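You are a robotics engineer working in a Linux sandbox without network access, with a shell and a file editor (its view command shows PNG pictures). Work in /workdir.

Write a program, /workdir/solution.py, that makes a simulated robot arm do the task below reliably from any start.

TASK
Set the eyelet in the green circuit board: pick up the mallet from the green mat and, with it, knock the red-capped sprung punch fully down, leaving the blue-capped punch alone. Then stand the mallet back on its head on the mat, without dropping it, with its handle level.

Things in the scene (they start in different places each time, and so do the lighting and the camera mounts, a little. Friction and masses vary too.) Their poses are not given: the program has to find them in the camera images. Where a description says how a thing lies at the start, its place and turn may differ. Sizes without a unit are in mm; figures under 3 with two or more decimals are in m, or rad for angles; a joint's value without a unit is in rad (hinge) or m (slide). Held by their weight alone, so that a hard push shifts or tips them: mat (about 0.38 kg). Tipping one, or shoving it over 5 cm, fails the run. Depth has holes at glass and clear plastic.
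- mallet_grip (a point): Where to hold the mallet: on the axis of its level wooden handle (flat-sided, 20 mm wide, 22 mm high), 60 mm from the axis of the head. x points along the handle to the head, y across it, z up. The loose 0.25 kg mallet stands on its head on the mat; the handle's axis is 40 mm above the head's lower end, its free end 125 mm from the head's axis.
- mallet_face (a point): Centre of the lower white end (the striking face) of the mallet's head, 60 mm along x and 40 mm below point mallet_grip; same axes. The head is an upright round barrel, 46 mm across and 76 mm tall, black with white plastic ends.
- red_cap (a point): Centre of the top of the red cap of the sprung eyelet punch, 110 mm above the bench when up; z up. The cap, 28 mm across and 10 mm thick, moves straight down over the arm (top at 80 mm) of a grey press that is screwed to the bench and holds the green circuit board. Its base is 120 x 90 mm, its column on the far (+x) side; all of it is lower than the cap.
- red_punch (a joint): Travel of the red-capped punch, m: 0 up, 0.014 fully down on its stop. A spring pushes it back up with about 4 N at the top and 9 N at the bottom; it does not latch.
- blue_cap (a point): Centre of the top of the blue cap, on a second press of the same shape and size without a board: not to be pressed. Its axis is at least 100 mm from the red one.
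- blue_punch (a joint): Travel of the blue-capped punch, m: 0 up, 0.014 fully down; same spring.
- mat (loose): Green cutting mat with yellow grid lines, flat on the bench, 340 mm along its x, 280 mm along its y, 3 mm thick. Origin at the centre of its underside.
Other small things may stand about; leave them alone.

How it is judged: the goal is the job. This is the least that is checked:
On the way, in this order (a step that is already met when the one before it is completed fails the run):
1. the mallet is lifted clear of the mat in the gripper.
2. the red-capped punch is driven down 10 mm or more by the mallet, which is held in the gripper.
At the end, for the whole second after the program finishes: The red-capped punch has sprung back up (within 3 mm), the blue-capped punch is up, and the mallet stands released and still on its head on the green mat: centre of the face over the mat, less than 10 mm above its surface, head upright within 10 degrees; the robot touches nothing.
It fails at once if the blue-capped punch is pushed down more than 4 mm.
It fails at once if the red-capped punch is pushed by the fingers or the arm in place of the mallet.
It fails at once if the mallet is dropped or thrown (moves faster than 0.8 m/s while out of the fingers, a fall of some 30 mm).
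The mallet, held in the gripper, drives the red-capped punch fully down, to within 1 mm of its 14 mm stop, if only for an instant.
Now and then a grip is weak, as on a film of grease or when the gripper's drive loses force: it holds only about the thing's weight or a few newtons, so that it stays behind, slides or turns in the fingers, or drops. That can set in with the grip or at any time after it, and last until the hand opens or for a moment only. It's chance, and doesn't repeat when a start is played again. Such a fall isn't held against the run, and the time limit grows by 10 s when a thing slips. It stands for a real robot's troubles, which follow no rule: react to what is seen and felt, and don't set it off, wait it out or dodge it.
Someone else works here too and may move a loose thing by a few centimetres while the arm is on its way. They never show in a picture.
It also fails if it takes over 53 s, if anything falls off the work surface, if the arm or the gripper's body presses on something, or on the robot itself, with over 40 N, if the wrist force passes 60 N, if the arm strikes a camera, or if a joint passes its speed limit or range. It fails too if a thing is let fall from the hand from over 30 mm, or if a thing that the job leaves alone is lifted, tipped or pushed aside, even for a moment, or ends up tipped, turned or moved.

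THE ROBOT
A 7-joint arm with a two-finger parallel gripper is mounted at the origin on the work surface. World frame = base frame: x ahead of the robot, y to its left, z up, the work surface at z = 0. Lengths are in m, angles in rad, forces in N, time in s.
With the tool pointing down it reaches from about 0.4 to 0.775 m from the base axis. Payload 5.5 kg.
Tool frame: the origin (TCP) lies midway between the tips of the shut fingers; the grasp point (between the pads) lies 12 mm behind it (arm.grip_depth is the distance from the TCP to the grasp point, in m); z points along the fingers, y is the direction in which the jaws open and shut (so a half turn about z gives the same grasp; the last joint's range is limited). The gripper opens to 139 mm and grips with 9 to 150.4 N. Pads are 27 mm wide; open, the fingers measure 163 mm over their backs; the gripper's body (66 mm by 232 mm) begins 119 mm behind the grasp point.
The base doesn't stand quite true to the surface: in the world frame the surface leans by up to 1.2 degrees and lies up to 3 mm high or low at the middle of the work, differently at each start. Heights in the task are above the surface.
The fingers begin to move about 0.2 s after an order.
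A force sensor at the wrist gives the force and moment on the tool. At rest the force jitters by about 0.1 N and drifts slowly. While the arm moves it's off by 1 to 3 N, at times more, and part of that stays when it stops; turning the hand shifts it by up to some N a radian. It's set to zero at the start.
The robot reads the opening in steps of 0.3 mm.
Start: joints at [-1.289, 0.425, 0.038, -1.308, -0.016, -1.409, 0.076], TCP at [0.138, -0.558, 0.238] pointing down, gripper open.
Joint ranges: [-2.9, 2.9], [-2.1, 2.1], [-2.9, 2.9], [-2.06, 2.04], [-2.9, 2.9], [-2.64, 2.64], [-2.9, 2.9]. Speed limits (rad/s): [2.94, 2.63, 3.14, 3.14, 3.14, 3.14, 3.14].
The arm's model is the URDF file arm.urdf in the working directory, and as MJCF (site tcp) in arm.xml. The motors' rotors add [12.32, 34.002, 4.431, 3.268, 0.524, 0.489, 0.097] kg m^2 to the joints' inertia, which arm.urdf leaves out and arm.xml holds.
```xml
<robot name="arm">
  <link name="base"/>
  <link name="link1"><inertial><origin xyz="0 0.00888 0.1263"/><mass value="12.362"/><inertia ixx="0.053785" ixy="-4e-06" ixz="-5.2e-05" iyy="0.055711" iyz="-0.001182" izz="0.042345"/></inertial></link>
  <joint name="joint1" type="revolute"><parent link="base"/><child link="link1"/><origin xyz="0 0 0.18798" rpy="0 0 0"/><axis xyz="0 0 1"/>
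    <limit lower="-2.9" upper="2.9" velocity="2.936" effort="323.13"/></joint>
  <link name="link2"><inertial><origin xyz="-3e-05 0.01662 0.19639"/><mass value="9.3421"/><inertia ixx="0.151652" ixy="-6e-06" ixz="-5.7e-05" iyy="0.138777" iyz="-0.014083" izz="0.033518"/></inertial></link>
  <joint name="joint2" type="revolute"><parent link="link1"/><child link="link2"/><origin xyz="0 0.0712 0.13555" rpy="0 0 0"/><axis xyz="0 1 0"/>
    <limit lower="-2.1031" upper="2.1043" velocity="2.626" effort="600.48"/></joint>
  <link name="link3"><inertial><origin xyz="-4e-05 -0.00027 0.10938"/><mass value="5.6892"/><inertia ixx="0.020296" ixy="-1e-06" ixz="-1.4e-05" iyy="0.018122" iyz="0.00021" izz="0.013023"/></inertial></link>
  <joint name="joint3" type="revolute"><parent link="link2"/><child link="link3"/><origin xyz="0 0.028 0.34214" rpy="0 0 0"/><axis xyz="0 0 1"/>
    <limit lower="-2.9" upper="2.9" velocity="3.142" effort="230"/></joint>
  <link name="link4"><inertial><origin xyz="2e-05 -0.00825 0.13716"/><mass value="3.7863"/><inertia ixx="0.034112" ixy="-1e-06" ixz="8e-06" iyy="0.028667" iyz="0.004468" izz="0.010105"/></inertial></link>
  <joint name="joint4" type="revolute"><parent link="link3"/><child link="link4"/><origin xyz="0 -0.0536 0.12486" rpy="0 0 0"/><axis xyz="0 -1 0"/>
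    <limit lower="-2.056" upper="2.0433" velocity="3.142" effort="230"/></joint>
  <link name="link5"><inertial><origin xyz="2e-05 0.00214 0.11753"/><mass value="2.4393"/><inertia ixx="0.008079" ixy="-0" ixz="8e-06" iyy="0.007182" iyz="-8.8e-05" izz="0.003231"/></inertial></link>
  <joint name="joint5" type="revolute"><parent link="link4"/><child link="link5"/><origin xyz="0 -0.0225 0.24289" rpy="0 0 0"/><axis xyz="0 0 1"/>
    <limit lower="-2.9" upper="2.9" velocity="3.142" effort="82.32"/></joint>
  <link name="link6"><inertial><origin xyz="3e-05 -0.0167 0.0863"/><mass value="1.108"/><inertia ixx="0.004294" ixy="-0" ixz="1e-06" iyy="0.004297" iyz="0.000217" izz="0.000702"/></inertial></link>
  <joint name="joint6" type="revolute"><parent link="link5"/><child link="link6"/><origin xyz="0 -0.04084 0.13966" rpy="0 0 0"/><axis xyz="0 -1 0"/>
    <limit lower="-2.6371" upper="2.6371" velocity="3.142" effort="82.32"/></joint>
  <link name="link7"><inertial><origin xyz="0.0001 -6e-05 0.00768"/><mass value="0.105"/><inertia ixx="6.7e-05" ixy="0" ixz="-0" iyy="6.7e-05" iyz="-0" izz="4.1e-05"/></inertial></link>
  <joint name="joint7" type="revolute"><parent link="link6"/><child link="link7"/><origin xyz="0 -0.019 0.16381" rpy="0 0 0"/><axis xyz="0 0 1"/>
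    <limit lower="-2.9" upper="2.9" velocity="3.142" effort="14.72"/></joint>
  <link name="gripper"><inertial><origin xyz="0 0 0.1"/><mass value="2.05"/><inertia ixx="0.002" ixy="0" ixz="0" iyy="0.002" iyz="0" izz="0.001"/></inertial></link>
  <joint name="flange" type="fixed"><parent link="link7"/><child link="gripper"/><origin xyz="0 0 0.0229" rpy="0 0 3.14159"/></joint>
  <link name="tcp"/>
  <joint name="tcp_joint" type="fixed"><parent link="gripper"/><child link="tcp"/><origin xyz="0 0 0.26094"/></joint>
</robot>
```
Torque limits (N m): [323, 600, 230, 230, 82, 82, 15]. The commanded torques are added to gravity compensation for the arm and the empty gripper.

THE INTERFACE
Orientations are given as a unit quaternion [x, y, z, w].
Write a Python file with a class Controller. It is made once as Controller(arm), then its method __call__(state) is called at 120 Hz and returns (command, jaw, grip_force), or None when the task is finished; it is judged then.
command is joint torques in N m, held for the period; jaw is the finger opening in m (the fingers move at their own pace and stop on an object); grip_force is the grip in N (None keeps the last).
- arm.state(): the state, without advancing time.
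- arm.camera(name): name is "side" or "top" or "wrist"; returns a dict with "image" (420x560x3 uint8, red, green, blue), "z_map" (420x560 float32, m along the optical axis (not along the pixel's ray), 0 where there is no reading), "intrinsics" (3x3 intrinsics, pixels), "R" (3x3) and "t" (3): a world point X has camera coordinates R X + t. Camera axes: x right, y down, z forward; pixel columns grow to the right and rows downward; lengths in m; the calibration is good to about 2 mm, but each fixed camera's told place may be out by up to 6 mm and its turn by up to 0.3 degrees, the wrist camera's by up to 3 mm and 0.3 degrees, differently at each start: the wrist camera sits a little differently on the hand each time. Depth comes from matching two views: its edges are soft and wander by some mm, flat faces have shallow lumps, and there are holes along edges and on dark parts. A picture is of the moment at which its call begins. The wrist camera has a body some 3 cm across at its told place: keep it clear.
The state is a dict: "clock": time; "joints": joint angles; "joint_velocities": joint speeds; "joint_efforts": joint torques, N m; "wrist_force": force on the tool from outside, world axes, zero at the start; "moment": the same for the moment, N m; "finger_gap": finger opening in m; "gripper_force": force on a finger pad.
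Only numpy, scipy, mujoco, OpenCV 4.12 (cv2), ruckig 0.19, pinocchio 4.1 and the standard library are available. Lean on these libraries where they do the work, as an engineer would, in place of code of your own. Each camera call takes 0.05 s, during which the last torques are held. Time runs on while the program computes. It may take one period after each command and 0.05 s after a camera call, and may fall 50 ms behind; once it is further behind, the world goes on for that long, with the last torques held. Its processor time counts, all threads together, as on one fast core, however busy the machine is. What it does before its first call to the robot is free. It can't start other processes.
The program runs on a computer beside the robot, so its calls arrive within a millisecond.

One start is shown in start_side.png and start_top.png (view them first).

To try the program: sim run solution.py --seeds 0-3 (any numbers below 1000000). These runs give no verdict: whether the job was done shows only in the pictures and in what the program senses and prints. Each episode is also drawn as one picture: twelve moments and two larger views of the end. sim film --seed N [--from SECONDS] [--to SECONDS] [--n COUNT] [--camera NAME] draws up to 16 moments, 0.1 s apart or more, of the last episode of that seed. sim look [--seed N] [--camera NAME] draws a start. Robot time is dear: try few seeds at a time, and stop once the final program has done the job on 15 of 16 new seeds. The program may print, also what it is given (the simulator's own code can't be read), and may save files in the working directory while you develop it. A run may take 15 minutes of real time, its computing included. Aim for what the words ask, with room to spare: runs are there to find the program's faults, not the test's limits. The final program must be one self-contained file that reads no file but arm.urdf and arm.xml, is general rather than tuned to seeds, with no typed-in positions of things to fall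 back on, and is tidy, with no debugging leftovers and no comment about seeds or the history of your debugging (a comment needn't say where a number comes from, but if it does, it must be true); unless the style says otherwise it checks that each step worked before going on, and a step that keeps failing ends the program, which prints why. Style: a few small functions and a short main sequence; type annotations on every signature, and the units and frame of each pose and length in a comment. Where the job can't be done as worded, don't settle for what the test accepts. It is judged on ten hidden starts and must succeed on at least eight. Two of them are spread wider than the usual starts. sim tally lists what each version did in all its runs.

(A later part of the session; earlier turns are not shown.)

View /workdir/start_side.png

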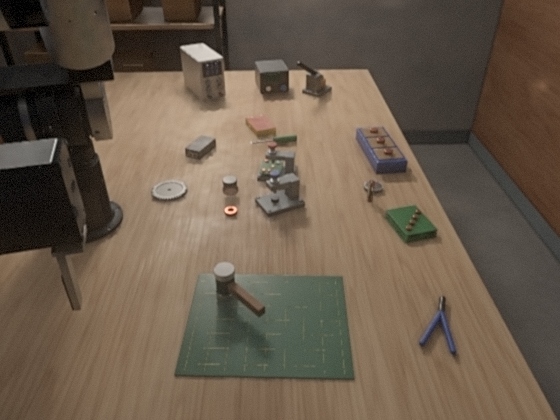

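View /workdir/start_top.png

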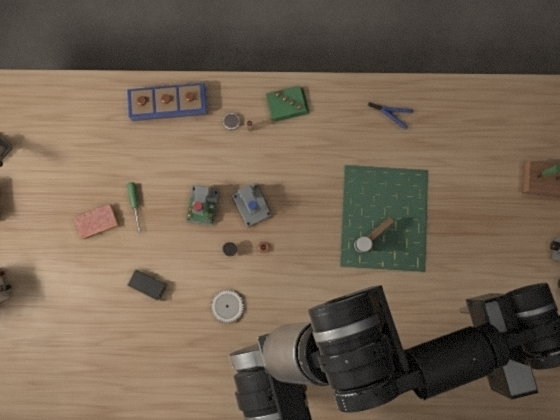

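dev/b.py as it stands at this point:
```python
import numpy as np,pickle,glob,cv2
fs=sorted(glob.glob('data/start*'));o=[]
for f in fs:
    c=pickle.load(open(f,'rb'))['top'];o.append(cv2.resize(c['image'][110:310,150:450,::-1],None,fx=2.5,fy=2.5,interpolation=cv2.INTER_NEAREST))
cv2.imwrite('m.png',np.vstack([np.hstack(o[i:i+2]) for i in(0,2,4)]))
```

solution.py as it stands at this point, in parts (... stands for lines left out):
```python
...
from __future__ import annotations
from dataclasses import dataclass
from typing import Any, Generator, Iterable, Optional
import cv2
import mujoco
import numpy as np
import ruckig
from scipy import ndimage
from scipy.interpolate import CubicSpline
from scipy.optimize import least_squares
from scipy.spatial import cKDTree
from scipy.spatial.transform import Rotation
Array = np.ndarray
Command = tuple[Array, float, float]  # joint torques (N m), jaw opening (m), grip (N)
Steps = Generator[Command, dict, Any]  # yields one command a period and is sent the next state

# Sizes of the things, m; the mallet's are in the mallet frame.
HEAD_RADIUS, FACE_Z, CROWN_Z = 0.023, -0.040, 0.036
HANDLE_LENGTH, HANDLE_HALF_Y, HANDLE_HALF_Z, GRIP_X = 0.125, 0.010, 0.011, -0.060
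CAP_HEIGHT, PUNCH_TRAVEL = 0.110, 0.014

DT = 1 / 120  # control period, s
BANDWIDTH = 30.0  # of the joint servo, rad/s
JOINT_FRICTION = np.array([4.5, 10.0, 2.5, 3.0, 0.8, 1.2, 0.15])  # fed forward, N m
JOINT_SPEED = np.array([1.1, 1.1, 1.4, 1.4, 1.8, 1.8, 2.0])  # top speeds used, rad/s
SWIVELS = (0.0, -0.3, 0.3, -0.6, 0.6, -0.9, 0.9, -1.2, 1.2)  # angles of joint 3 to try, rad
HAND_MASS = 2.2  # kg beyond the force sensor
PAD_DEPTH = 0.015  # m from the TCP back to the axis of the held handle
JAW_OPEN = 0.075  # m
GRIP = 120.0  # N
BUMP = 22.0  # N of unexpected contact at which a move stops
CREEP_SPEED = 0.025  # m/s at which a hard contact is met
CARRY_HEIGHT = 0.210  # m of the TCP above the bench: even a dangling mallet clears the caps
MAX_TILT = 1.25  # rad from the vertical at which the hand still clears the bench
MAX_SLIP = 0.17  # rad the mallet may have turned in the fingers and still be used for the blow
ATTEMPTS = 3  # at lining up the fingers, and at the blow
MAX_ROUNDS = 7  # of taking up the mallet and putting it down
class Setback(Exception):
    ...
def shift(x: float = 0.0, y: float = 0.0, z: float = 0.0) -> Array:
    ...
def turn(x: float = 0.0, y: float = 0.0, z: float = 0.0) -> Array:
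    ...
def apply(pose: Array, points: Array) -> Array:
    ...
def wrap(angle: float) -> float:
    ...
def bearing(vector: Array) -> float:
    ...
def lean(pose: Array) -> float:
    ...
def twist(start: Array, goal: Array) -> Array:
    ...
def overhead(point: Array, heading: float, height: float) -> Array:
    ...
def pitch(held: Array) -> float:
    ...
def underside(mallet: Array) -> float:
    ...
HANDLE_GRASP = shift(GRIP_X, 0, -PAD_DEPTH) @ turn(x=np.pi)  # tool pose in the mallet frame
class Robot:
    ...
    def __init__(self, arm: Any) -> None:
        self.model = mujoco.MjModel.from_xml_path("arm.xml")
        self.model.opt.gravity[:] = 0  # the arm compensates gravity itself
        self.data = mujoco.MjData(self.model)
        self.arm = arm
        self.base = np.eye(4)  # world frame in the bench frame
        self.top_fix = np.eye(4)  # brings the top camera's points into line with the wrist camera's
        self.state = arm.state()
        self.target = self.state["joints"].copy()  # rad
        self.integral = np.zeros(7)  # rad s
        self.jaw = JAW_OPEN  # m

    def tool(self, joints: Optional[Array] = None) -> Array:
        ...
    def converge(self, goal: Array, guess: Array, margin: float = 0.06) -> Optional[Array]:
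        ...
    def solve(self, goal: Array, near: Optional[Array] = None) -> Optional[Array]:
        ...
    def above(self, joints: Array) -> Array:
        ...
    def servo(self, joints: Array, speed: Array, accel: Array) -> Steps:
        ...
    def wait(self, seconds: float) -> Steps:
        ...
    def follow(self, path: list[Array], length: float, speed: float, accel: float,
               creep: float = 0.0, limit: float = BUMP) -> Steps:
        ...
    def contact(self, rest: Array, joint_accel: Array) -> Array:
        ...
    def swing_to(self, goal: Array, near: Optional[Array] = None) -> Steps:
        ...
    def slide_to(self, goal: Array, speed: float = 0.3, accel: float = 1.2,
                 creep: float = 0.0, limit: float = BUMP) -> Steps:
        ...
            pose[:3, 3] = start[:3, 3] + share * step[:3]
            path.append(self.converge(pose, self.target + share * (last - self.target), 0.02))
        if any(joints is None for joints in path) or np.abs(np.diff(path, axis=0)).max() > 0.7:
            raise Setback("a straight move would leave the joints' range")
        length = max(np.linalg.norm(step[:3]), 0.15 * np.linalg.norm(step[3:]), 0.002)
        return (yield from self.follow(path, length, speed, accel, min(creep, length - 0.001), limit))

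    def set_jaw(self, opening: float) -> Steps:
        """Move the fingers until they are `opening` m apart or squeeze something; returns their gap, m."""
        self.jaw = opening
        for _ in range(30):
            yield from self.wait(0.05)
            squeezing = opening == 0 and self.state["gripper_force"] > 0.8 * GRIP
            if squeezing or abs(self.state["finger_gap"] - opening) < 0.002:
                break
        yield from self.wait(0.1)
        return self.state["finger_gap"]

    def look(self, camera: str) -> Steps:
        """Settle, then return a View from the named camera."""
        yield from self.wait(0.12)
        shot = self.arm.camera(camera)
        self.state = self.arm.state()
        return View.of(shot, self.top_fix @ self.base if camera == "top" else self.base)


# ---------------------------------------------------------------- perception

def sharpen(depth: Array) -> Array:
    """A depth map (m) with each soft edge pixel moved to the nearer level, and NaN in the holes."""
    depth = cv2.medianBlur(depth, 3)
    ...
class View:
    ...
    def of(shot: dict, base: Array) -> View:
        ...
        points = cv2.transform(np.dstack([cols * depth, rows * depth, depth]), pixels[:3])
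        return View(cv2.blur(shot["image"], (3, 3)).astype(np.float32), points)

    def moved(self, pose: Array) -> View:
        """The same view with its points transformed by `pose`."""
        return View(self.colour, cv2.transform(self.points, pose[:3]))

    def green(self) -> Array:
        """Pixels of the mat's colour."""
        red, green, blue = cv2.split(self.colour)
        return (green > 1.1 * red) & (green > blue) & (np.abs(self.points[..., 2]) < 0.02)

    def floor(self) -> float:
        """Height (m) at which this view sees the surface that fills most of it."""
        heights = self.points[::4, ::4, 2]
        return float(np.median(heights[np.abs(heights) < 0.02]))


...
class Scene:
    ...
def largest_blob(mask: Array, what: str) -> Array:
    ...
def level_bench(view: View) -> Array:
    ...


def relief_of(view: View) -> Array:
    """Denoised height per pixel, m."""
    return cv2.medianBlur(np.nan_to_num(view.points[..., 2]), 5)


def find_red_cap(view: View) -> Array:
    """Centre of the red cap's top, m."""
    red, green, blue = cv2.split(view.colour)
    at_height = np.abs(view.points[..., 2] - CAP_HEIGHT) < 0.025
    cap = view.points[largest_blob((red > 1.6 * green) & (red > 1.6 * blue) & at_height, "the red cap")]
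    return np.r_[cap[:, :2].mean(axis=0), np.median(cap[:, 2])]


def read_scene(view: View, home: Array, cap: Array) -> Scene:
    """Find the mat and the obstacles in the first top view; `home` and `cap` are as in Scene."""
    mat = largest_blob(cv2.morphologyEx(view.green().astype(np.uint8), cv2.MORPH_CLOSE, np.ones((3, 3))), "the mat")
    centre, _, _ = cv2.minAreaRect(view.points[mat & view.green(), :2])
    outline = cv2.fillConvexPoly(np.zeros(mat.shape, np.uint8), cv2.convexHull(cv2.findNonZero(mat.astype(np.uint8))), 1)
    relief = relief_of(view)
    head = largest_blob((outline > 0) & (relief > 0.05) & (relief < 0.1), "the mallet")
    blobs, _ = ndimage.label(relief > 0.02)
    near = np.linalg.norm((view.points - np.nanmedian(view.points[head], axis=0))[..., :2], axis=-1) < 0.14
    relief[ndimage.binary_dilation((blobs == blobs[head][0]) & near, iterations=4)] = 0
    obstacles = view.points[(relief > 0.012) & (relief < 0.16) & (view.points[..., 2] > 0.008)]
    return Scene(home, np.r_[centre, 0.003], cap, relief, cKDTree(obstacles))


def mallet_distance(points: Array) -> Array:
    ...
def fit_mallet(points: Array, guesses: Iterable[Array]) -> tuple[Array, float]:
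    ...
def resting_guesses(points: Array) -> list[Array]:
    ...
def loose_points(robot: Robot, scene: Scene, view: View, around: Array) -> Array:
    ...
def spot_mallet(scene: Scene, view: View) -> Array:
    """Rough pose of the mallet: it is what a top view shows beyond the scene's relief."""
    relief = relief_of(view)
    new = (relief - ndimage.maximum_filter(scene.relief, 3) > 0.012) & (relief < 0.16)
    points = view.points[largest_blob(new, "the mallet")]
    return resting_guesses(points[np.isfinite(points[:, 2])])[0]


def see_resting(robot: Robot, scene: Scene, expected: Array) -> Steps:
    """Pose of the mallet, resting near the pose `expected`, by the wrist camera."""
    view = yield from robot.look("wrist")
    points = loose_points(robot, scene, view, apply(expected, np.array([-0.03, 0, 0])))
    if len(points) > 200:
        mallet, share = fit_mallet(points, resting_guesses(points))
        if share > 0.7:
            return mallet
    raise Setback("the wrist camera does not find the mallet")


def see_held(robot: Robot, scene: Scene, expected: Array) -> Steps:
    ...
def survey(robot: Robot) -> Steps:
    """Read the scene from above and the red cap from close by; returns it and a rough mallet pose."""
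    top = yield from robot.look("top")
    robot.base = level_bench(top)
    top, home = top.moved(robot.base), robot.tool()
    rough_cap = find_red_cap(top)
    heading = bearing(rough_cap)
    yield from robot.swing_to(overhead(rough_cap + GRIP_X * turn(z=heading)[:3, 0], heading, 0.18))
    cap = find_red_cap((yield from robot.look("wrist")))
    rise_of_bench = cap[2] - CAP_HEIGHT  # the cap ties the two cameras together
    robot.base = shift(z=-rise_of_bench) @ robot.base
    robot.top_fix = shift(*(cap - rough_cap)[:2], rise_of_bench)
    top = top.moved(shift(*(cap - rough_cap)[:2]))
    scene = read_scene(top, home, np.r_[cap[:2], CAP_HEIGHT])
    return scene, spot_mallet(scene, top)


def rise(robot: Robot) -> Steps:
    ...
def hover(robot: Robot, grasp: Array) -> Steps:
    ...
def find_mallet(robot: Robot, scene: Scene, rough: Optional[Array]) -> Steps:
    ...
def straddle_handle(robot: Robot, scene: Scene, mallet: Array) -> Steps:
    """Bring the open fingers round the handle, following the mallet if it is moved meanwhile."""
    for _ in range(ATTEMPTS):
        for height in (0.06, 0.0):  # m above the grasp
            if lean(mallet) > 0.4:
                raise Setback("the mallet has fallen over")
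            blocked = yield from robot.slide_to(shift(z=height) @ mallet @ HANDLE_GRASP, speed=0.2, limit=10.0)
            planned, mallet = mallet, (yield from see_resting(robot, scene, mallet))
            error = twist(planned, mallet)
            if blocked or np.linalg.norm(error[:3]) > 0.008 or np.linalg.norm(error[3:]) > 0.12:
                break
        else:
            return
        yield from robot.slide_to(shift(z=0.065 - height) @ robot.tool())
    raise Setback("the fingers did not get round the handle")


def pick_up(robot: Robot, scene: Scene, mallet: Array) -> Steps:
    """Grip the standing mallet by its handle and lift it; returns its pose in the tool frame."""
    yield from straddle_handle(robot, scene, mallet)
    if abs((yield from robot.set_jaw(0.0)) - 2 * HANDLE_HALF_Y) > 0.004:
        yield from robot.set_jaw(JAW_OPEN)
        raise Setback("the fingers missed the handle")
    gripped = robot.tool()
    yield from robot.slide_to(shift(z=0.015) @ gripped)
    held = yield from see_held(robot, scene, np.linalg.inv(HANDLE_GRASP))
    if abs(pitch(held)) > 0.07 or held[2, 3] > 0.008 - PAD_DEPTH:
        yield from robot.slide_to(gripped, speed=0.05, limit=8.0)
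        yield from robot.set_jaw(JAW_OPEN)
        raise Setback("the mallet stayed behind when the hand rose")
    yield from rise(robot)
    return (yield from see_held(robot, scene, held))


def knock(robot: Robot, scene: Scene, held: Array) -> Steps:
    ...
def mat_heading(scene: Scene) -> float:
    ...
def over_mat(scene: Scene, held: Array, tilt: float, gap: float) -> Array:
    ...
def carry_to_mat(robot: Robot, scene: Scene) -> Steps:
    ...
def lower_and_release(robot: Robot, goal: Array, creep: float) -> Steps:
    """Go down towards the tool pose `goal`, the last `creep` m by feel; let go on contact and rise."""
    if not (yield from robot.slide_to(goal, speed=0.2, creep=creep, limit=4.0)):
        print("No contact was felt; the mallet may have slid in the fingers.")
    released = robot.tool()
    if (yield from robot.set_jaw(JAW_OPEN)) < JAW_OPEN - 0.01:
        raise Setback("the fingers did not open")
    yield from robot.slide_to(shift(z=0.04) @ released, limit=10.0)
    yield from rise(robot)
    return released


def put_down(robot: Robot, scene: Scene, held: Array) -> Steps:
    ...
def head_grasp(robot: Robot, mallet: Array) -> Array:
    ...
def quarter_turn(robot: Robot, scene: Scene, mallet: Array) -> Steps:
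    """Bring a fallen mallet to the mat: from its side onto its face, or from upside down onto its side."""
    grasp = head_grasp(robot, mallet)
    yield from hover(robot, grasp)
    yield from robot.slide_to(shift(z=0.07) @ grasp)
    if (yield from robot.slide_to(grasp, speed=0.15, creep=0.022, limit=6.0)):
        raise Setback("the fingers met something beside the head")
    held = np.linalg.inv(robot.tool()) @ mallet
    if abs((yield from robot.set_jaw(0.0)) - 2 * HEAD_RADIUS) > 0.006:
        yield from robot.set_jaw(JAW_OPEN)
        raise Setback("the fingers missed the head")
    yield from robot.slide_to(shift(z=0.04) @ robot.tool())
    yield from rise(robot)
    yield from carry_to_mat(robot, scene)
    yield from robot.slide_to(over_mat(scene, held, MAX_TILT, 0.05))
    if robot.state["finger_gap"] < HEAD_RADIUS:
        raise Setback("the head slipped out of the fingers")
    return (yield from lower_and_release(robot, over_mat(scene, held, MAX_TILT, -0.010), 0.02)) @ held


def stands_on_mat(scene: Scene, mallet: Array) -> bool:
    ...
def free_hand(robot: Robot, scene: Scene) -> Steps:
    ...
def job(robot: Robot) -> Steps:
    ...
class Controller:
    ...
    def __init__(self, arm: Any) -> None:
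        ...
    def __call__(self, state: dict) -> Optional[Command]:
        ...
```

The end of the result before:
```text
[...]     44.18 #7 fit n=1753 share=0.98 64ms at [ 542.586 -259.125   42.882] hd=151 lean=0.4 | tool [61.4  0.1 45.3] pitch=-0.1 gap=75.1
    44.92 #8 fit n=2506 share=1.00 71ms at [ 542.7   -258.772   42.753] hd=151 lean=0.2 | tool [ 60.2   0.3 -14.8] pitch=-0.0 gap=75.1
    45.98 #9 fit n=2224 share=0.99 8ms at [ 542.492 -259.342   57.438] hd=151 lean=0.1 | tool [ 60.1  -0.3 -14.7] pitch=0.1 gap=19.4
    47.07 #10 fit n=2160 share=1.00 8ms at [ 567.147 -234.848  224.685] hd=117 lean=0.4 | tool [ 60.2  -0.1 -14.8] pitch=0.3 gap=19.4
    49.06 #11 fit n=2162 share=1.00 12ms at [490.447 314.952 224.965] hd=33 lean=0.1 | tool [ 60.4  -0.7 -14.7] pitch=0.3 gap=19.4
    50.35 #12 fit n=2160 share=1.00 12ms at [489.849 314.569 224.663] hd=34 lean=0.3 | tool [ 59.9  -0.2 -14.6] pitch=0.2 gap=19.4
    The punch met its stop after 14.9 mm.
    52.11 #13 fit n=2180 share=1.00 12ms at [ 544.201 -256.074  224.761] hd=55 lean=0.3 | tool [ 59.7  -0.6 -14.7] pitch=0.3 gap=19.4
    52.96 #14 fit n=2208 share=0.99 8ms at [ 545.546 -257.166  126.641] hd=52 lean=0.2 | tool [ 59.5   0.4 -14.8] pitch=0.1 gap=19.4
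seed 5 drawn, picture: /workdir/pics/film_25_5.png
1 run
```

```bash
cd /workdir; python - <<'E'
exec(open('dev/ed.py').read())
rep("JAW_OPEN = 0.075  # m","JAW_FOR_HANDLE, JAW_FOR_HEAD = 0.056, 0.075  # openings, m")
between("    def set_jaw(","    def look(",'''    def set_jaw(self, opening: float) -> Steps:
        """Order the fingers to `opening` m and wait until they stop; returns their gap, m."""
        self.jaw = opening
        yield from self.wait(0.3)
        gap = np.inf
        for _ in range(25):
            if abs(self.state["finger_gap"] - gap) < 0.0005:
                break
            gap = self.state["finger_gap"]
            yield from self.wait(0.07)
        return self.state["finger_gap"]

    def release(self) -> Steps:
        """Open the fingers well clear of what they hold."""
        opening = JAW_FOR_HEAD if self.state["finger_gap"] > 1.5 * HEAD_RADIUS else JAW_FOR_HANDLE
        if (yield from self.set_jaw(opening)) < opening - 0.01:
            raise Setback("the fingers did not open")

''')
rep('''    if (yield from robot.set_jaw(JAW_OPEN)) < JAW_OPEN - 0.01:
        raise Setback("the fingers did not open")
''','''    yield from robot.release()
''')
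s=s.replace("robot.set_jaw(JAW_OPEN)","robot.release()")
rep("self.jaw = JAW_OPEN","self.jaw = JAW_FOR_HANDLE")
rep('''is moved meanwhile."""
''','''is moved meanwhile."""
    robot.jaw = JAW_FOR_HANDLE
''')
rep('''    grasp = head_grasp(robot, mallet)
''','''    grasp = head_grasp(robot, mallet)
    robot.jaw = JAW_FOR_HEAD
''')
between("def find_red_cap(","def read_scene(",'''def find_red_cap(view: View, near: Array, within: float) -> Array:
    """Centre of the red cap's top (m), sought up to `within` m sideways from the point `near`."""
    red, green, blue = cv2.split(view.colour)
    x, y, z = cv2.split(view.points)
    placed = (np.abs(z - CAP_HEIGHT) < 0.025) & (np.hypot(x - near[0], y - near[1]) < within)
    cap = view.points[largest_blob((red > 1.45 * np.maximum(green, blue)) & placed, "the red cap")]
    return np.r_[cap[:, :2].mean(axis=0), np.median(cap[:, 2])]


''')
rep("find_red_cap(top)","find_red_cap(top, np.zeros(3), 0.88)")
rep('find_red_cap((yield from robot.look("wrist")))','find_red_cap((yield from robot.look("wrist")), rough_cap, 0.05)')
rep("mallet, share = fit_mallet(points, resting_guesses(points))","mallet, share = fit_mallet(points, [expected, *resting_guesses(points)])")
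between("    mat = largest_blob(cv2.morph","    relief = relief_of(view)\n    head",'''    red, green, blue = cv2.split(view.colour)
    mat = largest_blob((green > 1.1 * red) & (green > blue) & (np.abs(view.points[..., 2]) < 0.02), "the mat")
    centre, _, _ = cv2.minAreaRect(view.points[mat, :2])
    hull = cv2.convexHull(cv2.findNonZero(mat.astype(np.uint8)))
    outline = cv2.fillConvexPoly(np.zeros(mat.shape, np.uint8), hull, 1)
''')
between("    def green(self)","    def floor(","")
rep("np.r_[centre, 0.003]","np.r_[centre, MAT_THICKNESS]")
rep("CAP_HEIGHT, PUNCH_TRAVEL = 0.110, 0.014","CAP_HEIGHT, PUNCH_TRAVEL, MAT_THICKNESS = 0.110, 0.014, 0.003")
save()
E
cat solution.py; awk 'length>120{print FILENAME": "FNR}' solution.py
python - <<'E'
import glob,pickle
from solution import *
np.set_printoptions(precision=3,suppress=True)
for f in sorted(glob.glob('data/start*')):
    s=pickle.load(open(f,'rb'))['top'];v=View.of(s,np.eye(4));v=v.moved(level_bench(v));c=find_red_cap(v,np.zeros(3),.88);sc=read_scene(v,None,c)
    k=np.linalg.norm(v.points-c,axis=-1)<.01;col=np.median(v.colour[k],0)
    k=np.linalg.norm(v.points-sc.mat,axis=-1)<.1;m=np.median(v.colour[k],0)
    print(sc.mat,c,col[0]/col[1:].max(),m[1]/m[0],m[1]/m[2])
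E
```

```text
"""Knock the red punch down with the mallet, then stand the mallet back on the mat.

Units: m, rad, s, N. Poses are 4x4 matrices. Frames:
  bench   the world frame, levelled so that the measured work surface is z = 0 (the default);
  tool    origin at the TCP, z along the fingers, y across the jaws, wrist camera on the +x side;
  mallet  origin where the axes of head and handle cross, x from handle to head, z away from the face.
"""
from __future__ import annotations

from dataclasses import dataclass
from typing import Any, Generator, Iterable, Optional

import cv2
import mujoco
import numpy as np
import ruckig
from scipy import ndimage
from scipy.interpolate import CubicSpline
from scipy.optimize import least_squares
from scipy.spatial import cKDTree
from scipy.spatial.transform import Rotation

Array = np.ndarray
Command = tuple[Array, float, float]  # joint torques (N m), jaw opening (m), grip (N)
Steps = Generator[Command, dict, Any]  # yields one command a period and is sent the next state

# Sizes of the things, m; the mallet's are in the mallet frame.
HEAD_RADIUS, FACE_Z, CROWN_Z = 0.023, -0.040, 0.036
HANDLE_LENGTH, HANDLE_HALF_Y, HANDLE_HALF_Z, GRIP_X = 0.125, 0.010, 0.011, -0.060
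CAP_HEIGHT, PUNCH_TRAVEL, MAT_THICKNESS = 0.110, 0.014, 0.003

DT = 1 / 120  # control period, s
BANDWIDTH = 30.0  # of the joint servo, rad/s
JOINT_FRICTION = np.array([4.5, 10.0, 2.5, 3.0, 0.8, 1.2, 0.15])  # fed forward, N m
JOINT_SPEED = np.array([1.1, 1.1, 1.4, 1.4, 1.8, 1.8, 2.0])  # top speeds used, rad/s
SWIVELS = (0.0, -0.3, 0.3, -0.6, 0.6, -0.9, 0.9, -1.2, 1.2)  # angles of joint 3 to try, rad
HAND_MASS = 2.2  # kg beyond the force sensor
PAD_DEPTH = 0.015  # m from the TCP back to the axis of the held handle
JAW_FOR_HANDLE, JAW_FOR_HEAD = 0.056, 0.075  # openings, m
GRIP = 120.0  # N
BUMP = 22.0  # N of unexpected contact at which a move stops
CREEP_SPEED = 0.025  # m/s at which a hard contact is met
CARRY_HEIGHT = 0.210  # m of the TCP above the bench: even a dangling mallet clears the caps
MAX_TILT = 1.25  # rad from the vertical at which the hand still clears the bench
MAX_SLIP = 0.17  # rad the mallet may have turned in the fingers and still be used for the blow
ATTEMPTS = 3  # at lining up the fingers, and at the blow
MAX_ROUNDS = 7  # of taking up the mallet and putting it down


class Setback(Exception):
    """A step did not work; the message says why."""


# ---------------------------------------------------------------- poses

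def shift(x: float = 0.0, y: float = 0.0, z: float = 0.0) -> Array:
    """A translation, m."""
    pose = np.eye(4)
    pose[:3, 3] = x, y, z
    return pose


def turn(x: float = 0.0, y: float = 0.0, z: float = 0.0) -> Array:
    """A rotation, given as a rotation vector in rad."""
    pose = np.eye(4)
    pose[:3, :3] = Rotation.from_rotvec([x, y, z]).as_matrix()
    return pose


def apply(pose: Array, points: Array) -> Array:
    """Points (m) given in the frame `pose`, expressed in that frame's parent."""
    return points @ pose[:3, :3].T + pose[:3, 3]


def wrap(angle: float) -> float:
    """The same angle within +-pi rad."""
    return (angle + np.pi) % (2 * np.pi) - np.pi


def bearing(vector: Array) -> float:
    """Direction of a vector seen from above, rad from +x."""
    return float(np.arctan2(vector[1], vector[0]))


def lean(pose: Array) -> float:
    """Angle of a pose's z axis from the vertical, rad."""
    return float(np.arccos(np.clip(pose[2, 2], -1, 1)))


def twist(start: Array, goal: Array) -> Array:
    """Translation (m) and rotation vector (rad) from one pose to another, in their parent's axes."""
    rotation = Rotation.from_matrix(goal[:3, :3] @ start[:3, :3].T)
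    return np.r_[goal[:3, 3] - start[:3, 3], rotation.as_rotvec()]


def overhead(point: Array, heading: float, height: float) -> Array:
    """A downward tool pose `height` m up, x towards `heading` (rad), as near `point` (m) as reach allows."""
    radius = np.hypot(*point[:2])
    return shift(*point[:2] * np.clip(radius, 0.42, 0.75) / radius, height) @ turn(z=heading) @ turn(x=np.pi)


def pitch(held: Array) -> float:
    """How far the head has swung down about the pads (rad), from the mallet's pose in the tool frame."""
    return float(np.arctan2(held[2, 0], held[0, 0]))


def underside(mallet: Array) -> float:
    """Height of the lowest point of a mallet in this pose, m."""
    axis, along = mallet[2, 2], mallet[2, 0]
    rim = min(FACE_Z * axis, CROWN_Z * axis) - HEAD_RADIUS * np.sqrt(max(0.0, 1 - axis ** 2))
    return mallet[2, 3] + min(rim, -HANDLE_LENGTH * along - HANDLE_HALF_Z)


HANDLE_GRASP = shift(GRIP_X, 0, -PAD_DEPTH) @ turn(x=np.pi)  # tool pose in the mallet frame


# ---------------------------------------------------------------- the arm

class Robot:
    """Kinematics in the bench frame, the joint servo and elementary moves."""

    def __init__(self, arm: Any) -> None:
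        self.model = mujoco.MjModel.from_xml_path("arm.xml")
        self.model.opt.gravity[:] = 0  # the arm compensates gravity itself
        self.data = mujoco.MjData(self.model)
        self.arm = arm
        self.base = np.eye(4)  # world frame in the bench frame
        self.top_fix = np.eye(4)  # brings the top camera's points into line with the wrist camera's
        self.state = arm.state()
        self.target = self.state["joints"].copy()  # rad
        self.integral = np.zeros(7)  # rad s
        self.jaw = JAW_FOR_HANDLE  # m

    def tool(self, joints: Optional[Array] = None) -> Array:
        """Tool pose at the given joint angles (rad), by default the measured ones."""
        self.data.qpos[:] = self.state["joints"] if joints is None else joints
        mujoco.mj_kinematics(self.model, self.data)
        pose = shift(*self.data.site_xpos[0])
        pose[:3, :3] = self.data.site_xmat[0].reshape(3, 3)
        return self.base @ pose

    def converge(self, goal: Array, guess: Array, margin: float = 0.06) -> Optional[Array]:
        """Joint angles (rad) near `guess` for a tool pose, joint 3 kept; None unless `margin` rad within range."""
        joints, jacobian, free = guess.copy(), np.zeros((6, 7)), [0, 1, 3, 4, 5, 6]
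        for _ in range(20):
            error = twist(self.tool(joints), goal)
            if np.abs(error).max() < 5e-5:
                return joints if (np.abs(joints) < self.model.jnt_range[:, 1] - margin).all() else None
            mujoco.mj_comPos(self.model, self.data)
            mujoco.mj_jacSite(self.model, self.data, jacobian[:3], jacobian[3:], 0)
            step = np.linalg.solve(jacobian[:, free], error)
            joints[free] += step / max(1.0, np.abs(step).max() / 0.5)
        return None

    def solve(self, goal: Array, near: Optional[Array] = None) -> Optional[Array]:
        """Joint angles (rad) for a tool pose, with the least swivel of the elbow; None if out of reach.

        Given the angles `near`, the result continues from them without unwinding the wrist.
        """
        starts = [near]
        if near is None:
            azimuth = bearing(goal[:3, 3])
            spin = wrap(azimuth - bearing(goal[:3, 1]) - np.pi / 2)
            spins = [spin, spin - np.copysign(2 * np.pi, spin)] if abs(spin) > 2.6 else [spin]
            starts = [np.array([azimuth, 0.6, 0, -1.4, 0, -1.1, spin]) for spin in spins]
        for swivel in SWIVELS:
            for start in starts:
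                joints = self.converge(goal, start + (swivel - start[2]) * np.array([-0.5, 0, 1, 0, 0, 0, 0]))
                if joints is not None:
                    return joints
        return None

    def above(self, joints: Array) -> Array:
        """Tool pose at carrying height over that of `joints` (rad), the wrist eased off its limit."""
        tool = self.tool(joints)
        azimuth = bearing(tool[:3, 3])
        spin = joints[6] + wrap(azimuth - bearing(tool[:3, 1]) - np.pi / 2 - joints[6])
        return overhead(tool[:3, 3], azimuth - np.clip(spin, -2.5, 2.5), CARRY_HEIGHT)

    def servo(self, joints: Array, speed: Array, accel: Array) -> Steps:
        """One period of computed-torque tracking (rad, rad/s, rad/s^2)."""
        model, data = self.model, self.data
        self.target = joints
        error = joints - self.state["joints"]
        self.integral = np.clip(self.integral + error * DT, -0.002, 0.002)
        data.qpos[:], data.qvel[:] = self.state["joints"], speed
        data.qacc[:] = (accel + BANDWIDTH ** 2 * (error + 6 * self.integral)
                        + 1.6 * BANDWIDTH * (speed - self.state["joint_velocities"]))
        mujoco.mj_inverse(model, data)
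        torque = data.qfrc_inverse + data.qfrc_constraint + JOINT_FRICTION * np.tanh(speed / 0.01)
        self.state = yield torque, self.jaw, GRIP

    def wait(self, seconds: float) -> Steps:
        """Hold still; returns the wrist force (N, world axes) at the end."""
        forces = []
        for _ in range(round(seconds / DT)):
            yield from self.servo(self.target, np.zeros(7), np.zeros(7))
            forces.append(self.state["wrist_force"])
        return np.mean(forces[-2:], axis=0)

    def follow(self, path: list[Array], length: float, speed: float, accel: float,
               creep: float = 0.0, limit: float = BUMP) -> Steps:
        """Run through evenly spaced joint angles; returns True if contact stopped the move.

        `length`, `speed` and `accel` measure the path (m, m/s, m/s^2). Its last `creep` m are
        taken slowly and there the move stops at `limit` N, elsewhere at BUMP.
        """
        rest = yield from self.wait(0.03)
        spline = CubicSpline(np.linspace(0, length, len(path)), path)
        allowed = 1 / np.abs(spline(np.linspace(0, length, 20), 1) / JOINT_SPEED).max().clip(1e-3)  # m/s
        speed, accel = min(speed, allowed), min(accel, 6 * allowed)
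        planner, plan, out = ruckig.Ruckig(1, DT), ruckig.InputParameter(1), ruckig.OutputParameter(1)
        plan.current_position, plan.max_acceleration, plan.max_jerk = [0.0], [accel], [14 * accel]
        legs = [(length, 0.0, speed, limit)]
        if creep:
            legs = [(length - creep, CREEP_SPEED, speed, BUMP), (length, 0.0, CREEP_SPEED, limit)]
        blocked = False
        for end, end_speed, top_speed, threshold in legs:
            plan.target_position, plan.target_velocity, plan.max_velocity = [end], [end_speed], [top_speed]
            result = ruckig.Result.Working
            while result == ruckig.Result.Working:
                result = planner.update(plan, out)
                out.pass_to_input(plan)
                (s,), (v,), (a,) = out.new_position, out.new_velocity, out.new_acceleration
                joint_accel = spline(s, 2) * v * v + spline(s, 1) * a
                yield from self.servo(spline(s), spline(s, 1) * v, joint_accel)
                if not blocked and np.linalg.norm(self.contact(rest, joint_accel)) > threshold:
                    blocked = True
                    plan.control_interface = ruckig.ControlInterface.Velocity
                    plan.target_velocity, plan.max_acceleration, plan.max_jerk = [0.0], [3.0], [200.0]
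            if blocked:
                break
        return blocked

    def contact(self, rest: Array, joint_accel: Array) -> Array:
        """Force on the hand (N, world axes) beyond the reading `rest` and its own inertia."""
        jacobian = np.zeros((3, 7))
        mujoco.mj_jacBodyCom(self.model, self.data, jacobian, None, self.model.nbody - 1)
        return self.state["wrist_force"] - rest + HAND_MASS * jacobian @ joint_accel

    def swing_to(self, goal: Array, near: Optional[Array] = None) -> Steps:
        """A free move in joint space to a tool pose; `near` as for `solve`."""
        joints = self.solve(goal, near)
        if joints is None:
            raise Setback("a pose is out of reach")
        halfway = (self.target + joints) / 2
        level = self.tool(halfway)
        level[2, 3] = (self.tool(self.target)[2, 3] + goal[2, 3]) / 2  # keeps the hand from sagging on the way
        middle = self.converge(level, halfway)
        path = [self.target, halfway if middle is None else middle, joints]
        length = 0.65 * np.abs((joints - self.target) / JOINT_SPEED).max()
        if (yield from self.follow(path, length + 1e-4, 0.65, 1.4)):
            raise Setback("the hand bumped into something")

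    def slide_to(self, goal: Array, speed: float = 0.3, accel: float = 1.2,
                 creep: float = 0.0, limit: float = BUMP) -> Steps:
        """A straight move to a tool pose; arguments and result as for `follow`."""
        last = self.converge(goal, self.target)
        last = self.solve(goal, self.target) if last is None else last
        if last is None:
            raise Setback("a pose is out of reach")
        start = self.tool(self.target)
        step = twist(start, goal)
        path = [self.target]
        for share in np.linspace(0, 1, 6)[1:]:
            pose = turn(*share * step[3:]) @ start
            pose[:3, 3] = start[:3, 3] + share * step[:3]
            path.append(self.converge(pose, self.target + share * (last - self.target), 0.02))
        if any(joints is None for joints in path) or np.abs(np.diff(path, axis=0)).max() > 0.7:
            raise Setback("a straight move would leave the joints' range")
        length = max(np.linalg.norm(step[:3]), 0.15 * np.linalg.norm(step[3:]), 0.002)
        return (yield from self.follow(path, length, speed, accel, min(creep, length - 0.001), limit))

    def set_jaw(self, opening: float) -> Steps:
        """Order the fingers to `opening` m and wait until they stop; returns their gap, m."""
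        self.jaw = opening
        yield from self.wait(0.3)
        gap = np.inf
        for _ in range(25):
            if abs(self.state["finger_gap"] - gap) < 0.0005:
                break
            gap = self.state["finger_gap"]
            yield from self.wait(0.07)
        return self.state["finger_gap"]

    def release(self) -> Steps:
        """Open the fingers well clear of what they hold."""
        opening = JAW_FOR_HEAD if self.state["finger_gap"] > 1.5 * HEAD_RADIUS else JAW_FOR_HANDLE
        if (yield from self.set_jaw(opening)) < opening - 0.01:
            raise Setback("the fingers did not open")

    def look(self, camera: str) -> Steps:
        """Settle, then return a View from the named camera."""
        yield from self.wait(0.12)
        shot = self.arm.camera(camera)
        self.state = self.arm.state()
        return View.of(shot, self.top_fix @ self.base if camera == "top" else self.base)


# ---------------------------------------------------------------- perception

def sharpen(depth: Array) -> Array:
    """A depth map (m) with each soft edge pixel moved to the nearer level, and NaN in the holes."""
    depth = cv2.medianBlur(depth, 3)
    window = np.ones((5, 5), np.uint8)
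    near, far = cv2.erode(np.where(depth > 0, depth, np.inf), window), cv2.dilate(depth, window)
    snapped = np.where(depth - near < far - depth, near, far)
< truncated lines 308-421 >
...n(points[points[:, 2] > top - 0.008], axis=0)
    handle = points[np.linalg.norm((points - head)[:, :2], axis=1) > 0.045]
    heading = bearing(head - np.median(handle if len(handle) else points, axis=0))
    return [shift(*head[:2], top - below) @ turn(z=heading) @ turn(x=quarter * np.pi / 2)
            for quarter, below in enumerate((CROWN_Z, HEAD_RADIUS, -FACE_Z, HEAD_RADIUS))]


def loose_points(robot: Robot, scene: Scene, view: View, around: Array) -> Array:
    """Points (m) of a wrist view near `around` that are neither bench, hand nor obstacle."""
    points = view.points[::2, ::2].reshape(-1, 3)
    points = points[(points[:, 2] > view.floor() + 0.008) & (np.linalg.norm(points - around, axis=1) < 0.15)]
    x, y, z = apply(np.linalg.inv(robot.tool()), points).T
    fingers = (np.abs(x) < 0.021) & (z < 0.007) & (np.abs(y) > robot.state["finger_gap"] / 2 - 0.006)
    points = points[~fingers & (z > -0.085)]
    return points[scene.obstacles.query(points, distance_upper_bound=0.018)[0] > 0.018]


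def spot_mallet(scene: Scene, view: View) -> Array:
    """Rough pose of the mallet: it is what a top view shows beyond the scene's relief."""
    relief = relief_of(view)
    new = (relief - ndimage.maximum_filter(scene.relief, 3) > 0.012) & (relief < 0.16)
    points = view.points[largest_blob(new, "the mallet")]
    return resting_guesses(points[np.isfinite(points[:, 2])])[0]


def see_resting(robot: Robot, scene: Scene, expected: Array) -> Steps:
    """Pose of the mallet, resting near the pose `expected`, by the wrist camera."""
    view = yield from robot.look("wrist")
    points = loose_points(robot, scene, view, apply(expected, np.array([-0.03, 0, 0])))
    if len(points) > 200:
        mallet, share = fit_mallet(points, [expected, *resting_guesses(points)])
        if share > 0.7:
            return mallet
    raise Setback("the wrist camera does not find the mallet")


def see_held(robot: Robot, scene: Scene, expected: Array) -> Steps:
    """Pose in the tool frame of the mallet held by its handle; `expected` is the last one known."""
    view = yield from robot.look("wrist")
    if robot.state["finger_gap"] < HANDLE_HALF_Y:
        raise Setback("the mallet slipped out of the fingers")
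    tool = robot.tool()
    points = loose_points(robot, scene, view, tool[:3, 3])
    if len(points) < 50:
        return expected
    pads = shift(z=-PAD_DEPTH)
    mallet, share = fit_mallet(points, [tool @ expected])
    if share < 0.9:
        seated = np.linalg.inv(HANDLE_GRASP @ pads)
        mallet, share = fit_mallet(points, [tool @ pads @ turn(y=-swing) @ shift(slid) @ seated
                                            for swing in np.arange(-0.3, 2.8, 0.5) for slid in (0.0, 0.03)])
    if share < 0.7:
        return expected
    held = np.linalg.inv(tool) @ mallet
    return shift(*held[:3, 3]) @ turn(y=-pitch(held)) @ turn(x=np.pi)  # flat pads leave it no other turn


# ---------------------------------------------------------------- the job

def survey(robot: Robot) -> Steps:
    """Read the scene from above and the red cap from close by; returns it and a rough mallet pose."""
    top = yield from robot.look("top")
    robot.base = level_bench(top)
    top, home = top.moved(robot.base), robot.tool()
    rough_cap = find_red_cap(top, np.zeros(3), 0.88)
    heading = bearing(rough_cap)
    yield from robot.swing_to(overhead(rough_cap + GRIP_X * turn(z=heading)[:3, 0], heading, 0.18))
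    cap = find_red_cap((yield from robot.look("wrist")), rough_cap, 0.05)
    rise_of_bench = cap[2] - CAP_HEIGHT  # the cap ties the two cameras together
    robot.base = shift(z=-rise_of_bench) @ robot.base
    robot.top_fix = shift(*(cap - rough_cap)[:2], rise_of_bench)
    top = top.moved(shift(*(cap - rough_cap)[:2]))
    scene = read_scene(top, home, np.r_[cap[:2], CAP_HEIGHT])
    return scene, spot_mallet(scene, top)


def rise(robot: Robot) -> Steps:
    """Take the hand straight up to carrying height."""
    if (yield from robot.slide_to(robot.above(robot.target))):
        raise Setback("the hand caught on something on its way up")


def hover(robot: Robot, grasp: Array) -> Steps:
    """Go to carrying height over the tool pose `grasp`, with the wrist wound the way that pose needs."""
    joints = robot.solve(grasp)
    if joints is None:
        joints = robot.solve(overhead(grasp[:3, 3], bearing(grasp[:3, 3]), 0.1))
    yield from robot.swing_to(robot.above(joints), joints)


def find_mallet(robot: Robot, scene: Scene, rough: Optional[Array]) -> Steps:
    """Go over the mallet and return its measured pose; without a `rough` pose, search the bench first."""
    if rough is None:
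        yield from robot.swing_to(scene.home)
        rough = spot_mallet(scene, (yield from robot.look("top")))
    yield from hover(robot, overhead(apply(rough, np.array([GRIP_X, 0, 0])), bearing(rough[:3, 0]), 0.03))
    return (yield from see_resting(robot, scene, rough))


def straddle_handle(robot: Robot, scene: Scene, mallet: Array) -> Steps:
    """Bring the open fingers round the handle, following the mallet if it is moved meanwhile."""
    robot.jaw = JAW_FOR_HANDLE
    for _ in range(ATTEMPTS):
        for height in (0.06, 0.0):  # m above the grasp
            if lean(mallet) > 0.4:
                raise Setback("the mallet has fallen over")
            blocked = yield from robot.slide_to(shift(z=height) @ mallet @ HANDLE_GRASP, speed=0.2, limit=10.0)
            planned, mallet = mallet, (yield from see_resting(robot, scene, mallet))
            error = twist(planned, mallet)
            if blocked or np.linalg.norm(error[:3]) > 0.008 or np.linalg.norm(error[3:]) > 0.12:
                break
        else:
            return
        yield from robot.slide_to(shift(z=0.065 - height) @ robot.tool())
    raise Setback("the fingers did not get round the handle")


def pick_up(robot: Robot, scene: Scene, mallet: Array) -> Steps:
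    """Grip the standing mallet by its handle and lift it; returns its pose in the tool frame."""
    yield from straddle_handle(robot, scene, mallet)
    if abs((yield from robot.set_jaw(0.0)) - 2 * HANDLE_HALF_Y) > 0.004:
        yield from robot.release()
        raise Setback("the fingers missed the handle")
    gripped = robot.tool()
    yield from robot.slide_to(shift(z=0.015) @ gripped)
    held = yield from see_held(robot, scene, np.linalg.inv(HANDLE_GRASP))
    if abs(pitch(held)) > 0.07 or held[2, 3] > 0.008 - PAD_DEPTH:
        yield from robot.slide_to(gripped, speed=0.05, limit=8.0)
        yield from robot.release()
        raise Setback("the mallet stayed behind when the hand rose")
    yield from rise(robot)
    return (yield from see_held(robot, scene, held))


def knock(robot: Robot, scene: Scene, held: Array) -> Steps:
    """Strike the red cap with the mallet, `held` in the tool frame.

    Returns whether the punch met its stop, and the mallet's new pose in the tool frame.
    """
    on_cap = shift(*scene.cap) @ turn(z=bearing(scene.cap)) @ shift(z=-FACE_Z)  # mallet with its face on the cap
    for _ in range(ATTEMPTS):
        if abs(pitch(held)) > MAX_SLIP:
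            break
        raised = shift(z=0.075) @ on_cap @ np.linalg.inv(held)
        yield from robot.swing_to(raised)
        held = yield from see_held(robot, scene, held)
        if abs(pitch(held)) > MAX_SLIP:
            break
        beyond_stop = shift(z=-PUNCH_TRAVEL - 0.004) @ on_cap @ np.linalg.inv(held)
        stopped = yield from robot.slide_to(beyond_stop, speed=0.3, accel=3.0, creep=0.006, limit=16.0)
        bottom = robot.tool()
        yield from robot.slide_to(raised, speed=0.3, accel=3.0, limit=np.inf)
        before, held = held, (yield from see_held(robot, scene, held))
        travels = np.array([CAP_HEIGHT - underside(bottom @ pose) for pose in (before, held)])
        if stopped and np.abs(travels - PUNCH_TRAVEL).max() < 0.0025:
            print(f"The punch met its stop after {1000 * travels[0]:.1f} mm.")
            return True, held
        print("The blow did not clearly reach the stop.")
    return False, held


def mat_heading(scene: Scene) -> float:
    """Heading of the hand over the mat (rad) such that, when it tilts, it leans away from the presses."""
    return bearing(scene.mat) + np.copysign(1.4, scene.cap[1] - scene.mat[1])


def over_mat(scene: Scene, held: Array, tilt: float, gap: float) -> Array:
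    """Tool pose, pitched head-up by `tilt` rad, that has the `held` mallet `gap` m above the mat's middle."""
    tool = turn(z=mat_heading(scene)) @ turn(y=-np.clip(tilt, -0.5, MAX_TILT)) @ turn(x=np.pi)
    mallet = tool @ held
    return shift(*scene.mat + [-mallet[0, 3], -mallet[1, 3], gap - underside(mallet)]) @ tool


def carry_to_mat(robot: Robot, scene: Scene) -> Steps:
    """Swing over the mat at carrying height."""
    heading = mat_heading(scene)
    yield from robot.swing_to(overhead(scene.mat + GRIP_X * turn(z=heading)[:3, 0], heading, CARRY_HEIGHT))


def lower_and_release(robot: Robot, goal: Array, creep: float) -> Steps:
    """Go down towards the tool pose `goal`, the last `creep` m by feel; let go on contact and rise."""
    if not (yield from robot.slide_to(goal, speed=0.2, creep=creep, limit=4.0)):
        print("No contact was felt; the mallet may have slid in the fingers.")
    released = robot.tool()
    yield from robot.release()
    yield from robot.slide_to(shift(z=0.04) @ released, limit=10.0)
    yield from rise(robot)
    return released


def put_down(robot: Robot, scene: Scene, held: Array) -> Steps:
    """Stand the `held` mallet on the mat, tilting the hand to undo any slip; returns the mallet's pose."""
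    yield from carry_to_mat(robot, scene)
    held = yield from see_held(robot, scene, held)
    poised = over_mat(scene, held, pitch(held), 0.0)
    poised[2, 3] = np.linalg.norm(held[:3, 3]) + 0.05  # clear of the mat however the mallet hangs
    yield from robot.slide_to(poised)
    held = yield from see_held(robot, scene, held)
    creep = 0.023 if abs(pitch(held)) < MAX_SLIP else np.inf
    return (yield from lower_and_release(robot, over_mat(scene, held, pitch(held), -0.015), creep)) @ held


def head_grasp(robot: Robot, mallet: Array) -> Array:
    """Tool pose that pinches a fallen mallet's head from above, so that pitching up rights it a quarter turn."""
    if lean(mallet) < 0.75 * np.pi:  # on its side: beside the handle, the crown towards tool +x
        pinch = apply(mallet, np.array([0, 0, CROWN_Z - 0.004])) - [0, 0, 0.010]
        across = mallet[:3, 2]
    else:  # upside down: above the handle, whichever way round is easier on the wrist
        pinch = apply(mallet, np.array([0, 0, FACE_Z + 0.017]))
        across = np.copysign(1, mallet[:2, 1] @ pinch[:2]) * mallet[:3, 1]
    for tilt in (0.26, 0.13, 0.0):  # rad
        grasp = shift(*pinch) @ turn(z=bearing(across)) @ turn(y=tilt) @ turn(x=np.pi)
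        if robot.solve(grasp) is not None and robot.solve(shift(z=0.07) @ grasp) is not None:
            return grasp
    raise Setback("the fallen mallet is out of reach")


def quarter_turn(robot: Robot, scene: Scene, mallet: Array) -> Steps:
    """Bring a fallen mallet to the mat: from its side onto its face, or from upside down onto its side."""
    grasp = head_grasp(robot, mallet)
    robot.jaw = JAW_FOR_HEAD
    yield from hover(robot, grasp)
    yield from robot.slide_to(shift(z=0.07) @ grasp)
    if (yield from robot.slide_to(grasp, speed=0.15, creep=0.022, limit=6.0)):
        raise Setback("the fingers met something beside the head")
    held = np.linalg.inv(robot.tool()) @ mallet
    if abs((yield from robot.set_jaw(0.0)) - 2 * HEAD_RADIUS) > 0.006:
        yield from robot.release()
        raise Setback("the fingers missed the head")
    yield from robot.slide_to(shift(z=0.04) @ robot.tool())
    yield from rise(robot)
    yield from carry_to_mat(robot, scene)
    yield from robot.slide_to(over_mat(scene, held, MAX_TILT, 0.05))
    if robot.state["finger_gap"] < HEAD_RADIUS:
        raise Setback("the head slipped out of the fingers")
    return (yield from lower_and_release(robot, over_mat(scene, held, MAX_TILT, -0.010), 0.02)) @ held


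def stands_on_mat(scene: Scene, mallet: Array) -> bool:
    """Whether a mallet in this pose stands on its face, well inside the mat."""
    offset = apply(mallet, np.array([0, 0, FACE_Z])) - scene.mat
    return lean(mallet) < 0.07 and np.hypot(*offset[:2]) < 0.08 and abs(offset[2]) < 0.008


def free_hand(robot: Robot, scene: Scene) -> Steps:
    """After a setback: put down whatever is still held, and leave the open hand at carrying height."""
    if robot.jaw == 0 and robot.state["finger_gap"] > HANDLE_HALF_Y:
        yield from rise(robot)
        yield from carry_to_mat(robot, scene)
        yield from lower_and_release(robot, shift(z=0.02 - CARRY_HEIGHT) @ robot.tool(), 0.13)
    else:
        yield from robot.release()
        yield from rise(robot)


def job(robot: Robot) -> Steps:
    """The whole task. Each round starts from what the cameras show, so a slip costs only a round."""
    scene, rough = yield from survey(robot)
    knocked = False
    for _ in range(MAX_ROUNDS):
        try:
            mallet = yield from find_mallet(robot, scene, rough)
            if knocked and stands_on_mat(scene, mallet):
                print("Done: the mallet stands on the mat.")
                return
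            if lean(mallet) > np.pi / 4:
                rough = yield from quarter_turn(robot, scene, mallet)
                continue
            held = yield from pick_up(robot, scene, mallet)
            if not knocked:
                knocked, held = yield from knock(robot, scene, held)
            rough = yield from put_down(robot, scene, held)
        except Setback as reason:
            print(f"Setback: {reason}.")
            rough = None
            yield from free_hand(robot, scene)
    raise Setback(f"the job is not done after {MAX_ROUNDS} rounds")


class Controller:
    """Runs the job one control period at a time."""

    def __init__(self, arm: Any) -> None:
        self.steps = job(Robot(arm))
        self.started = False

    def __call__(self, state: dict) -> Optional[Command]:
        """The command for this period, or None when the job is done or given up."""
        try:
            command = self.steps.send(state if self.started else None)
        except StopIteration:
            return None
        except Setback as reason:
            print(f"Giving up: {reason}.")
            return None
        self.started = True
        return command
[ 0.444 -0.239  0.003] [0.653 0.266 0.102] 1.7916666 1.2205882 1.2028985
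[ 0.593 -0.202  0.003] [0.475 0.033 0.115] 1.7702702 1.2465754 1.2297298
[ 0.612 -0.225  0.003] [0.585 0.259 0.106] 1.7218543 1.21875 1.21875
[ 0.592 -0.254  0.003] [0.619 0.279 0.105] 1.7804878 1.2083334 1.2253522
[ 0.542 -0.26   0.003] [0.487 0.311 0.109] 1.7225807 1.2571429 1.2054795
[ 0.561 -0.311  0.003] [0.545 0.073 0.107] 1.8402778 1.2083334 1.2253522
```

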